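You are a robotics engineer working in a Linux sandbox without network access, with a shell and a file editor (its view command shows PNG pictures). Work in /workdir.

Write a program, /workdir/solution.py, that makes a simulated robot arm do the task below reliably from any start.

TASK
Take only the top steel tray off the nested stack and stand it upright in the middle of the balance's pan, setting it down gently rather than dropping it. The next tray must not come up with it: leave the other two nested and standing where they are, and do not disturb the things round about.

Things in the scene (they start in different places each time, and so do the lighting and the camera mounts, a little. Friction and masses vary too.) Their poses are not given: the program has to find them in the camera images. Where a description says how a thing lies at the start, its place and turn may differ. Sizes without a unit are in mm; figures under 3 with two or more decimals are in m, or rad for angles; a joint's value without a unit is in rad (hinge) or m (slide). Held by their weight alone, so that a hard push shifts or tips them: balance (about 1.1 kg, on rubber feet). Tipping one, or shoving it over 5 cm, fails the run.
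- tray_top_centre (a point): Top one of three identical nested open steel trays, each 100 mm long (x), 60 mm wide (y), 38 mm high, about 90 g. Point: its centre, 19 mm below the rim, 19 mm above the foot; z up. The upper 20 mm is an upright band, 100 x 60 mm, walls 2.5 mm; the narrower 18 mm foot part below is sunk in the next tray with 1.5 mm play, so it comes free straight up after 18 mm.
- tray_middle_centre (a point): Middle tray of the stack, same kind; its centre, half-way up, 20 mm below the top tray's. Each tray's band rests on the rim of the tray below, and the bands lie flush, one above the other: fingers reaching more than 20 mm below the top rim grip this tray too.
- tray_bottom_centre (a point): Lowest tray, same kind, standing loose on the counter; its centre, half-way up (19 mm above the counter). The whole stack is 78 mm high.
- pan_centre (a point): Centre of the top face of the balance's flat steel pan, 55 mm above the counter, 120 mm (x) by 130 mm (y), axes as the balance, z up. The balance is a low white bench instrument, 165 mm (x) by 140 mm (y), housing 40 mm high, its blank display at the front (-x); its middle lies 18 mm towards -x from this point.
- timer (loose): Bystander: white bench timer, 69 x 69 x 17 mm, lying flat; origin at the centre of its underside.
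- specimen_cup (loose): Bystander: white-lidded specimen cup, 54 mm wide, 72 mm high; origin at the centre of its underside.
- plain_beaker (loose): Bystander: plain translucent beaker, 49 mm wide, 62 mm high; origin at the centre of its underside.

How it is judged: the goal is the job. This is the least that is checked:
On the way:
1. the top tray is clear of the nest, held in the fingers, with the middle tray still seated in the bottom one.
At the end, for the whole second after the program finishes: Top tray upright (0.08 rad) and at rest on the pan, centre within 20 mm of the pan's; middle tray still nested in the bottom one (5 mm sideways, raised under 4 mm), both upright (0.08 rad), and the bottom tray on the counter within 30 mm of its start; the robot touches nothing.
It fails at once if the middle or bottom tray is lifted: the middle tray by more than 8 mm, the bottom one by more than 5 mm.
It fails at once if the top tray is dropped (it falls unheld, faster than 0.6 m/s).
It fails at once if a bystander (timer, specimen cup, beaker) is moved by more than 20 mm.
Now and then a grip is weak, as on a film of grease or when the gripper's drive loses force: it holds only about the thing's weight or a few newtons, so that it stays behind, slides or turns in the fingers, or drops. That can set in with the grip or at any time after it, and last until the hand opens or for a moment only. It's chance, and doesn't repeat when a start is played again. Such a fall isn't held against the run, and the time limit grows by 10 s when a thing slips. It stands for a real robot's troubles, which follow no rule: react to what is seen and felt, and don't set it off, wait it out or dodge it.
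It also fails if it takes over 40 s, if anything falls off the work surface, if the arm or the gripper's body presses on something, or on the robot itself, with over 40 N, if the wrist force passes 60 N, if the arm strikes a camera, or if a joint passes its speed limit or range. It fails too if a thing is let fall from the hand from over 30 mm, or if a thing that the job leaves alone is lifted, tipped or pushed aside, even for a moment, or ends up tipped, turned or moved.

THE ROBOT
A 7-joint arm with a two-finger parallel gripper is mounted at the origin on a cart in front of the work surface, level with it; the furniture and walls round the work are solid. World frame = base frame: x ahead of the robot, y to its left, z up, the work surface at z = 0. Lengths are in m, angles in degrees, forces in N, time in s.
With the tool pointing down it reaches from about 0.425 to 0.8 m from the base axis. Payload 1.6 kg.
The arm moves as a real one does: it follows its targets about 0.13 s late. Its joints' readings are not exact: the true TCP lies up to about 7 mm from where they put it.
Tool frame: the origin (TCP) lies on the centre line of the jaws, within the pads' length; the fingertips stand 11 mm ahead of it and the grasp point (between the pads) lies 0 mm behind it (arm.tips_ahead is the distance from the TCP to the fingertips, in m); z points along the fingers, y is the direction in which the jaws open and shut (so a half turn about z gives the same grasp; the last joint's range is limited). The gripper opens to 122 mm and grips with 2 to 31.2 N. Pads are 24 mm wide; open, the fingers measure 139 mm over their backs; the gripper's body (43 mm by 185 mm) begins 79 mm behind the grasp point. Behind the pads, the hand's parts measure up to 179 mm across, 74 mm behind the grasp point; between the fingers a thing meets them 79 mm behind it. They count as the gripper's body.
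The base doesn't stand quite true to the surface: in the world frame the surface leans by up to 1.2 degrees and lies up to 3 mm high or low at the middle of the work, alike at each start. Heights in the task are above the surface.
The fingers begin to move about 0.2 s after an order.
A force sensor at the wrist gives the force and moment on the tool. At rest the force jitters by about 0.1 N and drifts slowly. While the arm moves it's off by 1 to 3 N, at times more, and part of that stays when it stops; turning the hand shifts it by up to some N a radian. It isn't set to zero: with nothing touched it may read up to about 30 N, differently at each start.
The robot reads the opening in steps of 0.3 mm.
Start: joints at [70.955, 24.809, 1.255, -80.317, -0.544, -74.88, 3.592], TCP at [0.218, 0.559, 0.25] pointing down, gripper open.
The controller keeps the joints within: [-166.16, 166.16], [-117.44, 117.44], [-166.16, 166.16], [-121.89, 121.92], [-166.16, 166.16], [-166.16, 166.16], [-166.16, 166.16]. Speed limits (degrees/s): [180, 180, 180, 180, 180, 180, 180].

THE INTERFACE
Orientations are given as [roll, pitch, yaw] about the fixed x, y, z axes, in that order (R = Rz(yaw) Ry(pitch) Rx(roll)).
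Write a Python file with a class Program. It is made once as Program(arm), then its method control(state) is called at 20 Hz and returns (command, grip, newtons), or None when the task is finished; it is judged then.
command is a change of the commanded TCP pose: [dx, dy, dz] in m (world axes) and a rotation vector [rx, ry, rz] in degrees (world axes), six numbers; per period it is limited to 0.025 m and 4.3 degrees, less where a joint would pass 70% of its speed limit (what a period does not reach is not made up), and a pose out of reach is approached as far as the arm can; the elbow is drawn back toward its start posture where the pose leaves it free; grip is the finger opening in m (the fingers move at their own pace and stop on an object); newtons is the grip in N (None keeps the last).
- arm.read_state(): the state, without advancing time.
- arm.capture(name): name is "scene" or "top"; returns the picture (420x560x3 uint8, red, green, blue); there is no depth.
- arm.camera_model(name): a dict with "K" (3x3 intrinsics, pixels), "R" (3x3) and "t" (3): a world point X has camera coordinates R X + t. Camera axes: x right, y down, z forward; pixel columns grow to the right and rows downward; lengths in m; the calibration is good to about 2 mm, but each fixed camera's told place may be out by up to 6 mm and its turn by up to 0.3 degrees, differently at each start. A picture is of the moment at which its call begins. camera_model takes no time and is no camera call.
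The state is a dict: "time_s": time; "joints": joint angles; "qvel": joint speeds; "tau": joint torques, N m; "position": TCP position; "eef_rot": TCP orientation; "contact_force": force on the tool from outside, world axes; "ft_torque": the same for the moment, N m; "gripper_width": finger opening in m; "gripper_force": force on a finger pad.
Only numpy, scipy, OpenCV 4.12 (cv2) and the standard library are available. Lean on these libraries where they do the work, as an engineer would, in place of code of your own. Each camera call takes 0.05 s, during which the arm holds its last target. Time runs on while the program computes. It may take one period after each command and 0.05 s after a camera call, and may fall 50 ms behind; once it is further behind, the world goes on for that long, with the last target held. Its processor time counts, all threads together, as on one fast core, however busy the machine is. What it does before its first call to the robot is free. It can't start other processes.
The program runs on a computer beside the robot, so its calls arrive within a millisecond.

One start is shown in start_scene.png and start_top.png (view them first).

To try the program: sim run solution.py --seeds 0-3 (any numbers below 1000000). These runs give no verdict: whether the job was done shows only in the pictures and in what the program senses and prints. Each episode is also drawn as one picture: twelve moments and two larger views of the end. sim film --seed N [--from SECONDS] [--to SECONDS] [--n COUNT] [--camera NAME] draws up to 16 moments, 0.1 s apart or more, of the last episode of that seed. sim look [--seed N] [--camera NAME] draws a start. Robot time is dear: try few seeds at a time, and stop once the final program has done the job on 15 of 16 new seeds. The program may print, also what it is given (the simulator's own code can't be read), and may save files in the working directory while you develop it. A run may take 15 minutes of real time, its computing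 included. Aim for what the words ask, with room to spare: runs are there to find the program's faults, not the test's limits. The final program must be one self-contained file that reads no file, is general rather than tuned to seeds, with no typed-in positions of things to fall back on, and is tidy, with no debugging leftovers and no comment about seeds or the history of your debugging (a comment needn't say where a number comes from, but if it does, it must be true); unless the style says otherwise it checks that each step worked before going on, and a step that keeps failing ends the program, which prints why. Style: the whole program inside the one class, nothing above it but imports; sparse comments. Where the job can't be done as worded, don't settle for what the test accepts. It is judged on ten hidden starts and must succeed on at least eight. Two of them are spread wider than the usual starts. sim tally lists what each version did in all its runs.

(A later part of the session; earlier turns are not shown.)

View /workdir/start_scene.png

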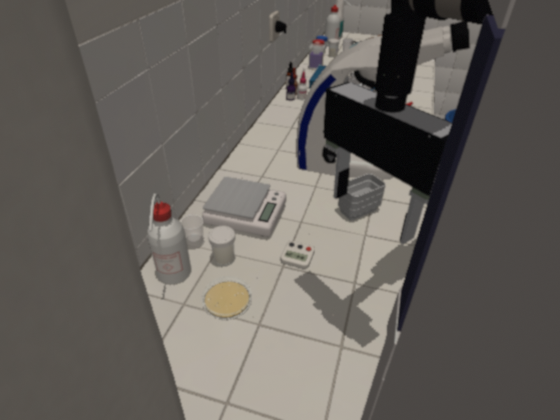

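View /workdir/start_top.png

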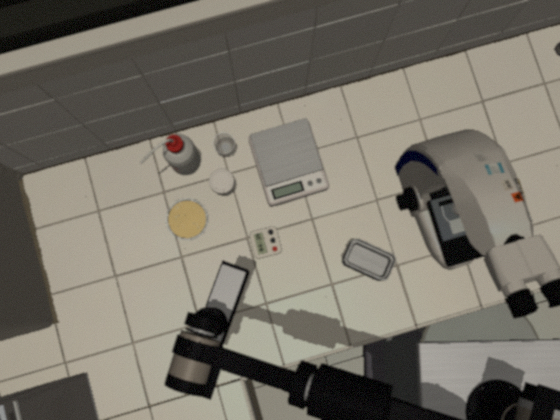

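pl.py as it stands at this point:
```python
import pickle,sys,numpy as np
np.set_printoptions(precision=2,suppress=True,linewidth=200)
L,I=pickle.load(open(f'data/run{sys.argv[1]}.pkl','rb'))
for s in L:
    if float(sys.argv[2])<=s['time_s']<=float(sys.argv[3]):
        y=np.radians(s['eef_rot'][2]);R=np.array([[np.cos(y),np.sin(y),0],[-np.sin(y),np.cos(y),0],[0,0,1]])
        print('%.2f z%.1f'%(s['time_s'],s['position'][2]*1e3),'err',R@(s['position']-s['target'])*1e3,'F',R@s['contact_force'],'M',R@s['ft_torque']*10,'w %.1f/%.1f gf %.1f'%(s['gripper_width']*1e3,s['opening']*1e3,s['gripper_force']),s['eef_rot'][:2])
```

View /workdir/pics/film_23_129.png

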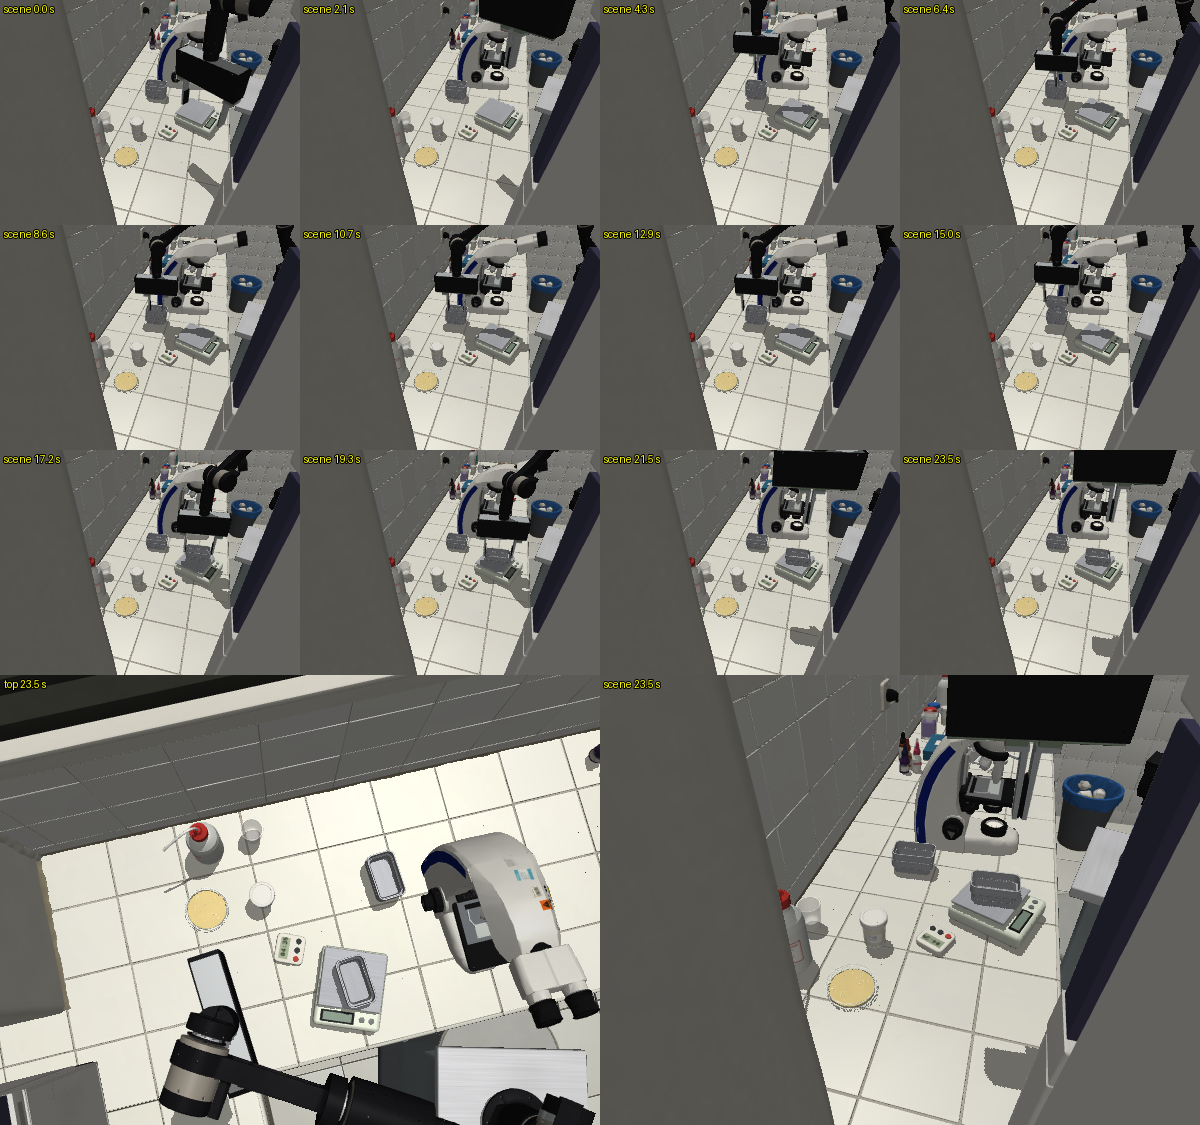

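```bash
cd /workdir; python3 pl.py 129 9.7 10.6; python3 pl.py 129 12.9 14.2; python3 pl.py 129 16.3 20.6 | awk 'NR%2'; echo; python3 pl.py 0 15.5 19.9 | awk 'NR%3==0'
```

```text
9.70 z79.3 err [-0.11 -0.01  0.06] F [ 1.79 -1.79 -1.48] M [-1.05  0.04 -0.52] w 69.3/73.2 gf 0.0 [179.99   0.01]
9.75 z79.3 err [-0.15  0.02  0.04] F [ 1.8  -1.75 -1.35] M [-0.99  0.19 -0.57] w 70.0/73.9 gf 0.0 [180.     0.01]
9.80 z79.3 err [-0.11 -0.01  0.04] F [ 1.73 -1.85 -1.51] M [-0.98  0.18 -0.48] w 70.6/74.6 gf 0.0 [179.99   0.01]
9.85 z79.3 err [-0.13  0.04  0.02] F [ 1.76 -1.78 -1.46] M [-0.94  0.11 -0.49] w 71.3/75.3 gf 0.0 [-180.      0.01]
9.90 z79.3 err [-0.11  0.01  0.04] F [ 1.86 -1.82 -1.44] M [-1.01  0.19 -0.42] w 72.3/76.0 gf 0.0 [180.     0.01]
9.95 z79.3 err [-0.16  0.01  0.04] F [ 1.74 -1.84 -1.45] M [-1.05  0.16 -0.47] w 72.9/76.7 gf 0.0 [180.     0.01]
10.00 z79.3 err [-0.13  0.02  0.02] F [ 1.7  -1.88 -1.53] M [-1.04  0.15 -0.5 ] w 73.5/77.4 gf 0.0 [180.     0.01]
10.05 z79.3 err [-0.13  0.04  0.01] F [ 1.73 -1.86 -1.48] M [-1.06  0.16 -0.47] w 74.2/78.1 gf 0.0 [180.     0.01]
10.10 z79.3 err [-0.1   0.    0.05] F [ 1.69 -1.85 -1.41] M [-0.98  0.11 -0.45] w 74.8/78.8 gf 0.0 [179.99   0.01]
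10.15 z79.3 err [-0.17  0.08  0.04] F [ 1.66 -1.78 -1.48] M [-0.78  0.08 -0.57] w 75.5/79.5 gf 0.1 [-179.99    0.01]
10.20 z79.3 err [-0.18  0.38  0.06] F [ 1.57 -1.71 -1.3 ] M [-0.81  0.1  -0.52] w 76.5/80.2 gf 0.1 [-179.94    0.02]
10.25 z79.3 err [-0.21  0.68  0.05] F [ 1.91 -1.93 -1.4 ] M [-0.79  0.02 -0.49] w 77.1/80.9 gf 0.1 [-179.88    0.03]
10.30 z79.3 err [-0.28  0.87  0.04] F [ 1.83 -1.66 -1.22] M [-1.04 -0.01 -0.44] w 77.8/81.6 gf 1.0 [-179.84    0.04]
10.35 z79.3 err [-0.27  0.79  0.03] F [ 1.73 -1.7  -1.17] M [-1.03  0.05 -0.49] w 77.8/82.3 gf 2.0 [-179.85    0.04]
10.40 z79.3 err [-0.28  0.8   0.04] F [ 1.72 -1.64 -1.19] M [-0.7   0.04 -0.49] w 77.8/0.0 gf 2.0 [-179.85    0.04]
10.45 z79.3 err [-0.28  0.78 -0.84] F [ 1.79 -1.53 -1.26] M [-0.9   0.07 -0.45] w 77.8/0.0 gf 2.0 [-179.85    0.04]
10.50 z79.3 err [-0.25  0.78 -3.33] F [ 1.85 -1.52 -1.27] M [-0.92  0.08 -0.49] w 77.8/0.0 gf 2.0 [-179.86    0.04]
10.55 z79.4 err [-0.26  0.78 -7.01] F [ 1.71 -1.69 -2.12] M [-0.99  0.23 -0.5 ] w 77.8/0.0 gf 2.0 [-179.87    0.04]
10.60 z79.8 err [ -0.3    0.76 -11.02] F [ 1.41 -1.66 -3.11] M [-1.05  0.18 -0.41] w 77.8/0.0 gf 2.0 [-179.87    0.03]
12.90 z79.4 err [ 0.17 -0.08  0.08] F [ 1.61 -1.64 -1.35] M [-1.02  0.11 -0.43] w 119.9/104.0 gf 0.0 [179.99   0.02]
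12.95 z79.3 err [ 0.16 -0.04  0.05] F [ 1.72 -1.7  -1.34] M [-1.04  0.13 -0.46] w 119.9/102.0 gf 0.0 [179.99   0.02]
13.00 z79.3 err [ 0.19 -0.06  0.03] F [ 1.72 -1.65 -1.37] M [-1.    0.11 -0.46] w 115.7/100.0 gf 0.0 [179.99   0.02]
13.05 z79.3 err [ 0.1  -0.06  0.07] F [ 1.61 -1.75 -1.36] M [-1.04  0.15 -0.47] w 110.8/98.0 gf 0.0 [179.99   0.02]
13.10 z79.3 err [ 0.17 -0.01  0.02] F [ 1.65 -1.83 -1.52] M [-1.    0.15 -0.45] w 107.6/96.0 gf 0.0 [179.99   0.02]
13.15 z79.3 err [ 0.2  -0.02  0.04] F [ 1.57 -1.75 -1.46] M [-1.    0.17 -0.48] w 105.3/94.0 gf 0.0 [179.99   0.01]
13.20 z79.3 err [0.21 0.   0.03] F [ 1.63 -1.82 -1.33] M [-0.99  0.12 -0.42] w 103.0/80.0 gf 0.0 [179.99   0.01]
13.25 z79.3 err [0.24 0.03 0.01] F [ 1.66 -1.86 -1.26] M [-0.98  0.14 -0.5 ] w 101.1/80.0 gf 0.1 [180.   0.]
13.30 z79.3 err [0.24 0.12 0.03] F [ 1.75 -1.7  -1.5 ] M [-0.91  0.23 -0.4 ] w 99.8/80.0 gf 20.0 [-179.98    0.  ]
13.35 z79.3 err [0.15 0.12 0.02] F [ 1.73 -1.73 -1.39] M [-0.99 -0.03 -0.38] w 99.8/80.0 gf 20.0 [-179.98    0.01]
13.40 z79.3 err [0.24 0.13 0.01] F [ 1.62 -1.66 -1.27] M [-0.88  0.26 -0.48] w 99.8/80.0 gf 20.0 [-179.98    0.01]
13.45 z79.3 err [0.22 0.15 0.01] F [ 1.67 -1.65 -1.32] M [-0.89  0.07 -0.52] w 99.8/80.0 gf 20.0 [-179.98    0.01]
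13.50 z79.3 err [0.19 0.12 0.02] F [ 1.57 -1.63 -1.42] M [-0.99  0.23 -0.54] w 99.8/80.0 gf 20.0 [-179.98    0.01]
13.55 z79.3 err [0.23 0.14 0.03] F [ 1.63 -1.59 -1.34] M [-0.89  0.05 -0.35] w 99.8/80.0 gf 20.0 [-179.98    0.  ]
13.60 z79.3 err [0.23 0.11 0.01] F [ 1.75 -1.66 -1.31] M [-0.88  0.26 -0.48] w 99.8/80.0 gf 20.0 [-179.98    0.01]
13.65 z79.3 err [ 0.2   0.15 -0.21] F [ 1.58 -1.67 -1.37] M [-0.99  0.3  -0.42] w 99.8/80.0 gf 20.0 [-179.98    0.  ]
13.70 z79.3 err [ 0.22  0.16 -0.91] F [ 1.55 -1.74 -1.38] M [-0.94  0.3  -0.49] w 99.8/80.0 gf 20.0 [-179.98    0.  ]
13.75 z79.3 err [ 0.19  0.11 -1.98] F [ 1.67 -1.77 -1.3 ] M [-1.05  0.28 -0.49] w 99.8/80.0 gf 20.0 [-179.99   -0.  ]
13.80 z79.3 err [ 0.23  0.13 -3.49] F [ 1.61 -1.63 -1.31] M [-1.04  0.29 -0.52] w 99.8/80.0 gf 20.0 [-179.98   -0.  ]
13.85 z79.3 err [ 0.27  0.14 -5.3 ] F [ 1.72 -1.96 -1.89] M [-1.64  0.26 -0.5 ] w 99.8/80.0 gf 20.0 [-179.98    0.  ]
13.90 z79.4 err [ 0.15  0.61 -7.3 ] F [ 1.98 -1.75 -1.52] M [-2.17  0.09 -0.42] w 99.8/80.0 gf 20.0 [-179.88    0.02]
13.95 z79.4 err [ 0.01  1.41 -9.5 ] F [ 1.74 -1.7  -0.95] M [-2.69 -0.07 -0.39] w 99.8/80.0 gf 20.0 [-179.73    0.06]
14.00 z79.5 err [ -0.2    2.13 -11.76] F [ 1.79 -2.59 -0.88] M [-3.39 -0.3  -0.44] w 99.8/80.0 gf 20.0 [-179.57    0.09]
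14.05 z80.0 err [ -0.48   3.43 -13.67] F [ 1.74 -2.4  -2.72] M [-1.99  0.06 -0.45] w 99.8/80.0 gf 19.9 [-179.31    0.14]
14.10 z81.2 err [ -0.64   4.51 -14.69] F [ 1.19 -1.16 -3.  ] M [-1.09  0.16 -0.41] w 99.8/80.0 gf 19.9 [-179.12    0.18]
14.15 z83.8 err [ -0.54   4.16 -14.1 ] F [ 1.21 -0.92 -2.37] M [-0.91  0.14 -0.49] w 99.8/80.0 gf 19.9 [-179.18    0.16]
14.20 z87.3 err [ -0.28   3.1  -12.45] F [ 1.32 -1.69 -1.94] M [-1.25  0.04 -0.45] w 99.8/80.0 gf 19.9 [-179.36    0.12]
16.30 z130.2 err [-2.06 -9.9   0.89] F [ 2.01 -1.45 -2.81] M [-0.85  0.02 -0.4 ] w 99.8/80.0 gf 19.9 [179.95  -0.06]
16.40 z129.8 err [-0.35 -4.19  0.51] F [ 0.88 -1.85 -2.15] M [-0.88  0.12 -0.42] w 99.8/80.0 gf 19.9 [-179.96    0.  ]
16.50 z129.5 err [ 0.86 -0.22  4.22] F [ 1.55 -1.65 -2.41] M [-0.85 -0.01 -0.44] w 99.8/80.0 gf 19.9 [-179.91    0.04]
16.60 z128.5 err [ 0.84 -0.1  12.06] F [ 1.68 -1.88 -2.34] M [-1.02 -0.02 -0.59] w 99.8/80.0 gf 19.9 [179.91  -0.03]
16.70 z125.1 err [ 0.75 -1.19 15.76] F [ 1.33 -2.15 -1.62] M [-1.08  0.1  -0.48] w 99.8/80.0 gf 19.9 [179.58  -0.26]
16.80 z116.7 err [ 0.32 -1.05  8.39] F [ 1.62 -2.15 -3.42] M [-1.11 -0.05 -0.52] w 99.8/80.0 gf 19.9 [179.66  -0.24]
16.90 z111.2 err [-0.7  -0.78  2.92] F [ 1.63 -1.76 -2.88] M [-0.92  0.11 -0.49] w 99.8/80.0 gf 19.9 [179.83  -0.12]
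17.00 z109.6 err [-1.62 -1.53  1.3 ] F [ 1.49 -1.98 -2.44] M [-1.03  0.05 -0.5 ] w 99.8/80.0 gf 19.9 [179.86  -0.09]
17.10 z108.9 err [-2.9  -2.05  0.6 ] F [ 1.26 -2.09 -2.54] M [-1.43  0.6  -0.51] w 99.8/80.0 gf 19.9 [179.9   -0.02]
17.20 z108.5 err [-1.65 -1.04  0.2 ] F [ 1.93 -1.67 -2.46] M [-1.04 -0.08 -0.55] w 99.8/80.0 gf 19.9 [179.97  -0.03]
17.30 z108.2 err [-0.99 -0.36 -0.08] F [ 1.78 -2.12 -2.35] M [-1.05  0.1  -0.5 ] w 99.8/80.0 gf 19.9 [180.  -0.]
17.40 z108.0 err [-0.59  0.15 -0.28] F [ 1.74 -2.04 -2.61] M [-0.98  0.03 -0.49] w 99.8/80.0 gf 19.9 [-179.98    0.01]
17.50 z107.8 err [-0.4   0.53 -0.43] F [ 1.85 -1.99 -2.43] M [-1.1   0.01 -0.45] w 99.8/80.0 gf 19.9 [-179.96    0.03]
17.60 z107.8 err [-0.37  0.71 -0.52] F [ 1.83 -1.95 -2.38] M [-1.02  0.09 -0.5 ] w 99.8/80.0 gf 19.9 [-179.94    0.04]
17.70 z107.7 err [-0.4   0.85  0.9 ] F [ 1.87 -1.77 -2.49] M [-1.11  0.11 -0.48] w 99.8/80.0 gf 19.9 [-179.94    0.05]
17.80 z107.1 err [-0.46  0.96  1.85] F [ 1.56 -1.85 -2.43] M [-0.9   0.06 -0.48] w 99.8/80.0 gf 19.9 [-179.9     0.07]
17.90 z106.1 err [-0.01  0.27  2.37] F [ 1.79 -2.1  -2.65] M [-1.09 -0.02 -0.46] w 99.8/80.0 gf 19.9 [-179.97    0.02]
18.00 z105.1 err [ 0.34 -0.38  2.78] F [ 1.5  -2.08 -2.57] M [-1.12  0.02 -0.51] w 99.8/80.0 gf 19.9 [179.97  -0.02]
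18.10 z104.0 err [ 0.78 -1.01  3.18] F [ 1.61 -1.86 -2.32] M [-1.    0.12 -0.48] w 99.8/80.0 gf 19.9 [179.9   -0.07]
18.20 z102.5 err [ 0.89 -1.12  3.27] F [ 1.38 -1.92 -2.13] M [-1.03  0.05 -0.43] w 99.8/80.0 gf 19.9 [179.89  -0.08]
18.30 z100.7 err [ 0.46 -0.65  2.92] F [ 1.59 -1.92 -2.58] M [-1.08  0.08 -0.55] w 99.8/80.0 gf 19.9 [179.94  -0.04]
18.40 z99.0 err [ 0.25 -0.43  2.77] F [ 1.62 -2.11 -2.45] M [-0.94  0.06 -0.53] w 99.8/80.0 gf 19.9 [179.96  -0.03]
18.50 z97.4 err [ 0.16 -0.25  2.65] F [ 1.87 -1.62 -2.34] M [-0.98  0.06 -0.51] w 99.8/80.0 gf 19.9 [179.98  -0.02]
18.60 z95.9 err [ 0.14 -0.13  2.59] F [ 1.7  -1.88 -2.38] M [-1.07  0.03 -0.52] w 99.8/80.0 gf 19.9 [179.99  -0.01]
18.70 z94.3 err [ 0.07 -0.09  2.55] F [ 1.72 -1.88 -2.19] M [-1.09  0.03 -0.55] w 99.8/80.0 gf 19.9 [179.99  -0.01]
18.80 z92.8 err [ 0.06 -0.03  2.54] F [ 1.56 -1.58 -2.45] M [-1.08  0.06 -0.46] w 99.8/80.0 gf 19.9 [180.  -0.]
18.90 z91.7 err [ 0.01 -0.09  2.89] F [ 1.76 -1.58 -0.26] M [-0.9   0.01 -0.47] w 99.8/80.0 gf 20.0 [-179.99    0.02]
19.00 z91.5 err [ 0.06 -0.25 -0.53] F [ 1.51 -0.84  5.04] M [-1.49 -0.3  -0.53] w 99.8/80.0 gf 20.0 [-179.98    0.04]
19.10 z91.3 err [-0.02 -0.18 -0.75] F [ 1.9  -1.58  2.21] M [-0.68 -0.22 -0.46] w 100.1/80.0 gf 3.0 [-179.98    0.04]
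19.20 z91.3 err [ 0.01 -0.19 -0.75] F [ 1.99 -1.8   2.03] M [-0.71 -0.18 -0.56] w 100.1/80.0 gf 3.0 [180.     0.03]
19.30 z91.3 err [-0.   -0.16 -0.74] F [ 1.84 -1.89  1.62] M [-0.77 -0.12 -0.49] w 100.1/121.0 gf 3.0 [179.98   0.01]
19.40 z91.4 err [-0.04 -0.15 -0.7 ] F [ 2.07 -2.28  1.  ] M [-1.58 -0.43 -0.5 ] w 100.1/121.0 gf 3.0 [179.98   0.01]
19.50 z90.8 err [-0.68  1.05 -1.24] F [ 1.98 -1.71 -1.7 ] M [-0.89  0.07 -0.46] w 104.3/121.0 gf 0.0 [-179.83    0.11]
19.60 z91.1 err [-1.55  2.21 -0.94] F [ 1.83 -1.77 -1.09] M [-0.9   0.17 -0.51] w 117.9/121.0 gf 0.0 [-179.61    0.27]
19.70 z91.2 err [-0.86  1.2  -4.16] F [ 1.61 -1.66 -0.62] M [-1.01  0.09 -0.53] w 120.5/121.0 gf 0.0 [-179.81    0.14]
19.80 z91.2 err [ -0.73   0.99 -13.34] F [ 2.02 -1.72 -1.75] M [-1.28 -0.01 -0.52] w 120.9/121.0 gf 0.0 [-179.86    0.12]
19.90 z95.3 err [ -1.72   2.52 -22.28] F [ 1.43 -1.42 -2.09] M [-0.91  0.24 -0.44] w 120.9/121.0 gf 0.0 [-179.52    0.33]
20.00 z106.6 err [ -0.52   1.23 -24.69] F [ 2.02 -1.38 -1.82] M [-1.3   0.02 -0.5 ] w 120.9/121.0 gf 0.0 [-179.72    0.14]
20.10 z120.4 err [ -0.08   0.64 -22.29] F [ 1.59 -2.27 -1.51] M [-1.12  0.08 -0.52] w 120.9/121.0 gf 0.0 [-179.84    0.05]
20.20 z133.4 err [  0.03   0.4  -15.73] F [ 2.29 -1.91 -0.88] M [-1.1   0.14 -0.52] w 120.9/121.0 gf 0.0 [-179.9     0.01]
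20.30 z143.4 err [-0.53  0.36 -7.31] F [ 1.72 -2.05 -1.01] M [-1.08  0.16 -0.52] w 120.9/0.0 gf 0.0 [-179.96   -0.02]
20.40 z148.4 err [-5.49  1.61 -8.04] F [ 1.58 -2.16 -1.55] M [-1.05  0.15 -0.5 ] w 120.9/0.0 gf 0.0 [-179.97   -0.01]
20.50 z152.1 err [-13.97   3.96 -15.53] F [ 1.2  -2.53 -2.21] M [-1.07  0.25 -0.44] w 120.9/0.0 gf 0.0 [-179.81    0.14]
20.60 z160.0 err [-23.71   5.45 -23.65] F [ 0.75 -1.8  -2.31] M [-1.18  0.52 -0.54] w 108.9/0.0 gf 0.0 [-179.66    0.32]

15.62 z127.7 err [-0.1   0.16 12.67] F [ 6.4  -0.09 -6.27] M [-0.78 -2.02 -0.46] w 59.9/40.0 gf 15.5 [179.96  -0.15]
15.78 z119.7 err [ 2.55  0.   12.83] F [ 6.15  0.29 -6.34] M [-0.55 -1.76 -0.45] w 59.9/40.0 gf 15.5 [179.93  -0.36]
15.93 z108.8 err [0.51 0.26 1.96] F [ 5.98  0.24 -7.85] M [-0.59 -1.83 -0.5 ] w 59.9/40.0 gf 15.5 [-179.98    0.02]
16.07 z107.4 err [ 0.61 -0.2   0.56] F [ 5.85  0.13 -6.52] M [-0.73 -1.92 -0.55] w 59.9/40.0 gf 15.5 [179.98  -0.05]
16.23 z106.5 err [ 0.87 -0.28 -0.36] F [ 5.72  0.21 -6.72] M [-0.63 -1.73 -0.46] w 59.9/40.0 gf 15.5 [179.98  -0.1 ]
16.38 z105.8 err [ 0.57 -0.18 -1.06] F [ 5.51  0.3  -6.73] M [-0.64 -1.87 -0.55] w 59.9/40.0 gf 15.5 [179.99  -0.03]
16.52 z105.2 err [ 0.1  -0.02 -1.67] F [ 5.9   0.4  -6.67] M [-0.7  -1.91 -0.54] w 59.9/40.0 gf 15.5 [-179.99    0.07]
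16.68 z104.7 err [-0.12  0.01 -2.11] F [ 5.86  0.42 -6.69] M [-0.67 -1.96 -0.55] w 59.9/40.0 gf 15.5 [-179.98    0.14]
16.82 z104.3 err [-0.24  0.05 -2.51] F [ 5.92  0.31 -6.72] M [-0.65 -1.91 -0.48] w 59.9/40.0 gf 15.5 [-179.97    0.18]
16.98 z104.0 err [-0.33  0.09 -2.87] F [ 5.72  0.27 -6.81] M [-0.75 -1.95 -0.54] w 59.9/40.0 gf 15.5 [-179.96    0.22]
17.12 z103.7 err [-0.43  0.06 -3.16] F [ 5.89  0.26 -6.71] M [-0.7  -2.05 -0.48] w 59.9/40.0 gf 15.5 [-179.95    0.24]
17.27 z105.1 err [-0.2   0.05 -1.77] F [ 5.79  0.15 -6.79] M [-0.77 -1.91 -0.44] w 59.9/40.0 gf 15.5 [-179.97    0.14]
17.43 z106.1 err [-0.14  0.01  1.54] F [ 5.71  0.24 -6.87] M [-0.85 -1.96 -0.43] w 59.9/40.0 gf 15.5 [-179.99    0.06]
17.57 z105.0 err [-0.28  0.08  2.66] F [ 5.57  0.44 -7.21] M [-0.75 -1.77 -0.49] w 59.9/40.0 gf 15.5 [-179.99    0.03]
17.73 z104.0 err [0.02 0.03 3.88] F [ 5.49  0.55 -6.99] M [-0.7  -1.79 -0.47] w 59.9/40.0 gf 15.5 [179.99  -0.08]
17.88 z102.9 err [ 0.29 -0.06  5.04] F [ 5.9   0.41 -6.96] M [-0.75 -1.88 -0.59] w 59.9/40.0 gf 15.5 [179.96  -0.19]
18.02 z101.8 err [ 0.49 -0.06  6.25] F [ 5.74  0.35 -6.74] M [-0.69 -1.86 -0.49] w 59.9/40.0 gf 15.5 [179.94  -0.29]
18.18 z100.6 err [ 0.76 -0.17  7.3 ] F [ 5.69  0.21 -6.73] M [-0.65 -1.89 -0.49] w 59.9/40.0 gf 15.5 [179.92  -0.38]
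18.32 z97.8 err [ 0.74 -0.01  6.76] F [ 5.75  0.33 -3.54] M [-0.72 -1.71 -0.5 ] w 59.9/40.0 gf 15.5 [179.92  -0.27]
18.48 z94.9 err [ 1.03 -0.17  0.  ] F [ 5.6   0.71 -0.32] M [-0.82 -2.03 -0.58] w 59.9/40.0 gf 20.0 [179.9   -0.25]
18.62 z94.5 err [ 1.06  0.08 -0.96] F [ 5.77  0.42 -1.16] M [-0.93 -1.8  -0.47] w 59.9/40.0 gf 3.0 [179.89  -0.19]
18.77 z94.5 err [ 0.92  0.15 -0.94] F [ 6.47  0.26 -1.72] M [-1.19 -3.34 -0.44] w 59.9/81.9 gf 3.0 [179.92  -0.15]
18.93 z94.5 err [ 0.86  0.09 -0.98] F [ 6.48  0.26 -1.74] M [-1.15 -3.38 -0.48] w 59.9/81.9 gf 3.0 [179.92  -0.13]
19.07 z92.5 err [-2.02  1.24 -2.9 ] F [ 5.29  0.65 -7.06] M [-0.52 -1.8  -0.54] w 72.3/81.9 gf 0.0 [-179.87    0.45]
19.23 z92.5 err [-0.45  0.4  -6.54] F [ 6.07  0.77 -6.55] M [-0.61 -2.31 -0.48] w 81.6/81.9 gf 0.0 [-179.93    0.13]
19.38 z92.7 err [ -1.93   0.08 -22.92] F [ 6.15  0.18 -6.99] M [-0.88 -2.46 -0.55] w 82.0/81.9 gf 0.0 [-179.89    0.45]
19.52 z106.5 err [ -3.13   0.01 -29.82] F [ 5.18  0.03 -6.2 ] M [-0.69 -1.86 -0.48] w 82.0/81.9 gf 0.0 [-179.85    0.77]
19.68 z131.6 err [  0.01  -0.26 -17.44] F [ 5.86  0.72 -6.22] M [-0.6  -1.9  -0.48] w 82.0/81.9 gf 0.0 [-179.99    0.09]
19.82 z147.3 err [ 0.54 -2.72 -3.88] F [ 5.44  0.37 -5.47] M [-0.67 -1.9  -0.5 ] w 82.0/0.0 gf 0.0 [179.97  -0.12]
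```

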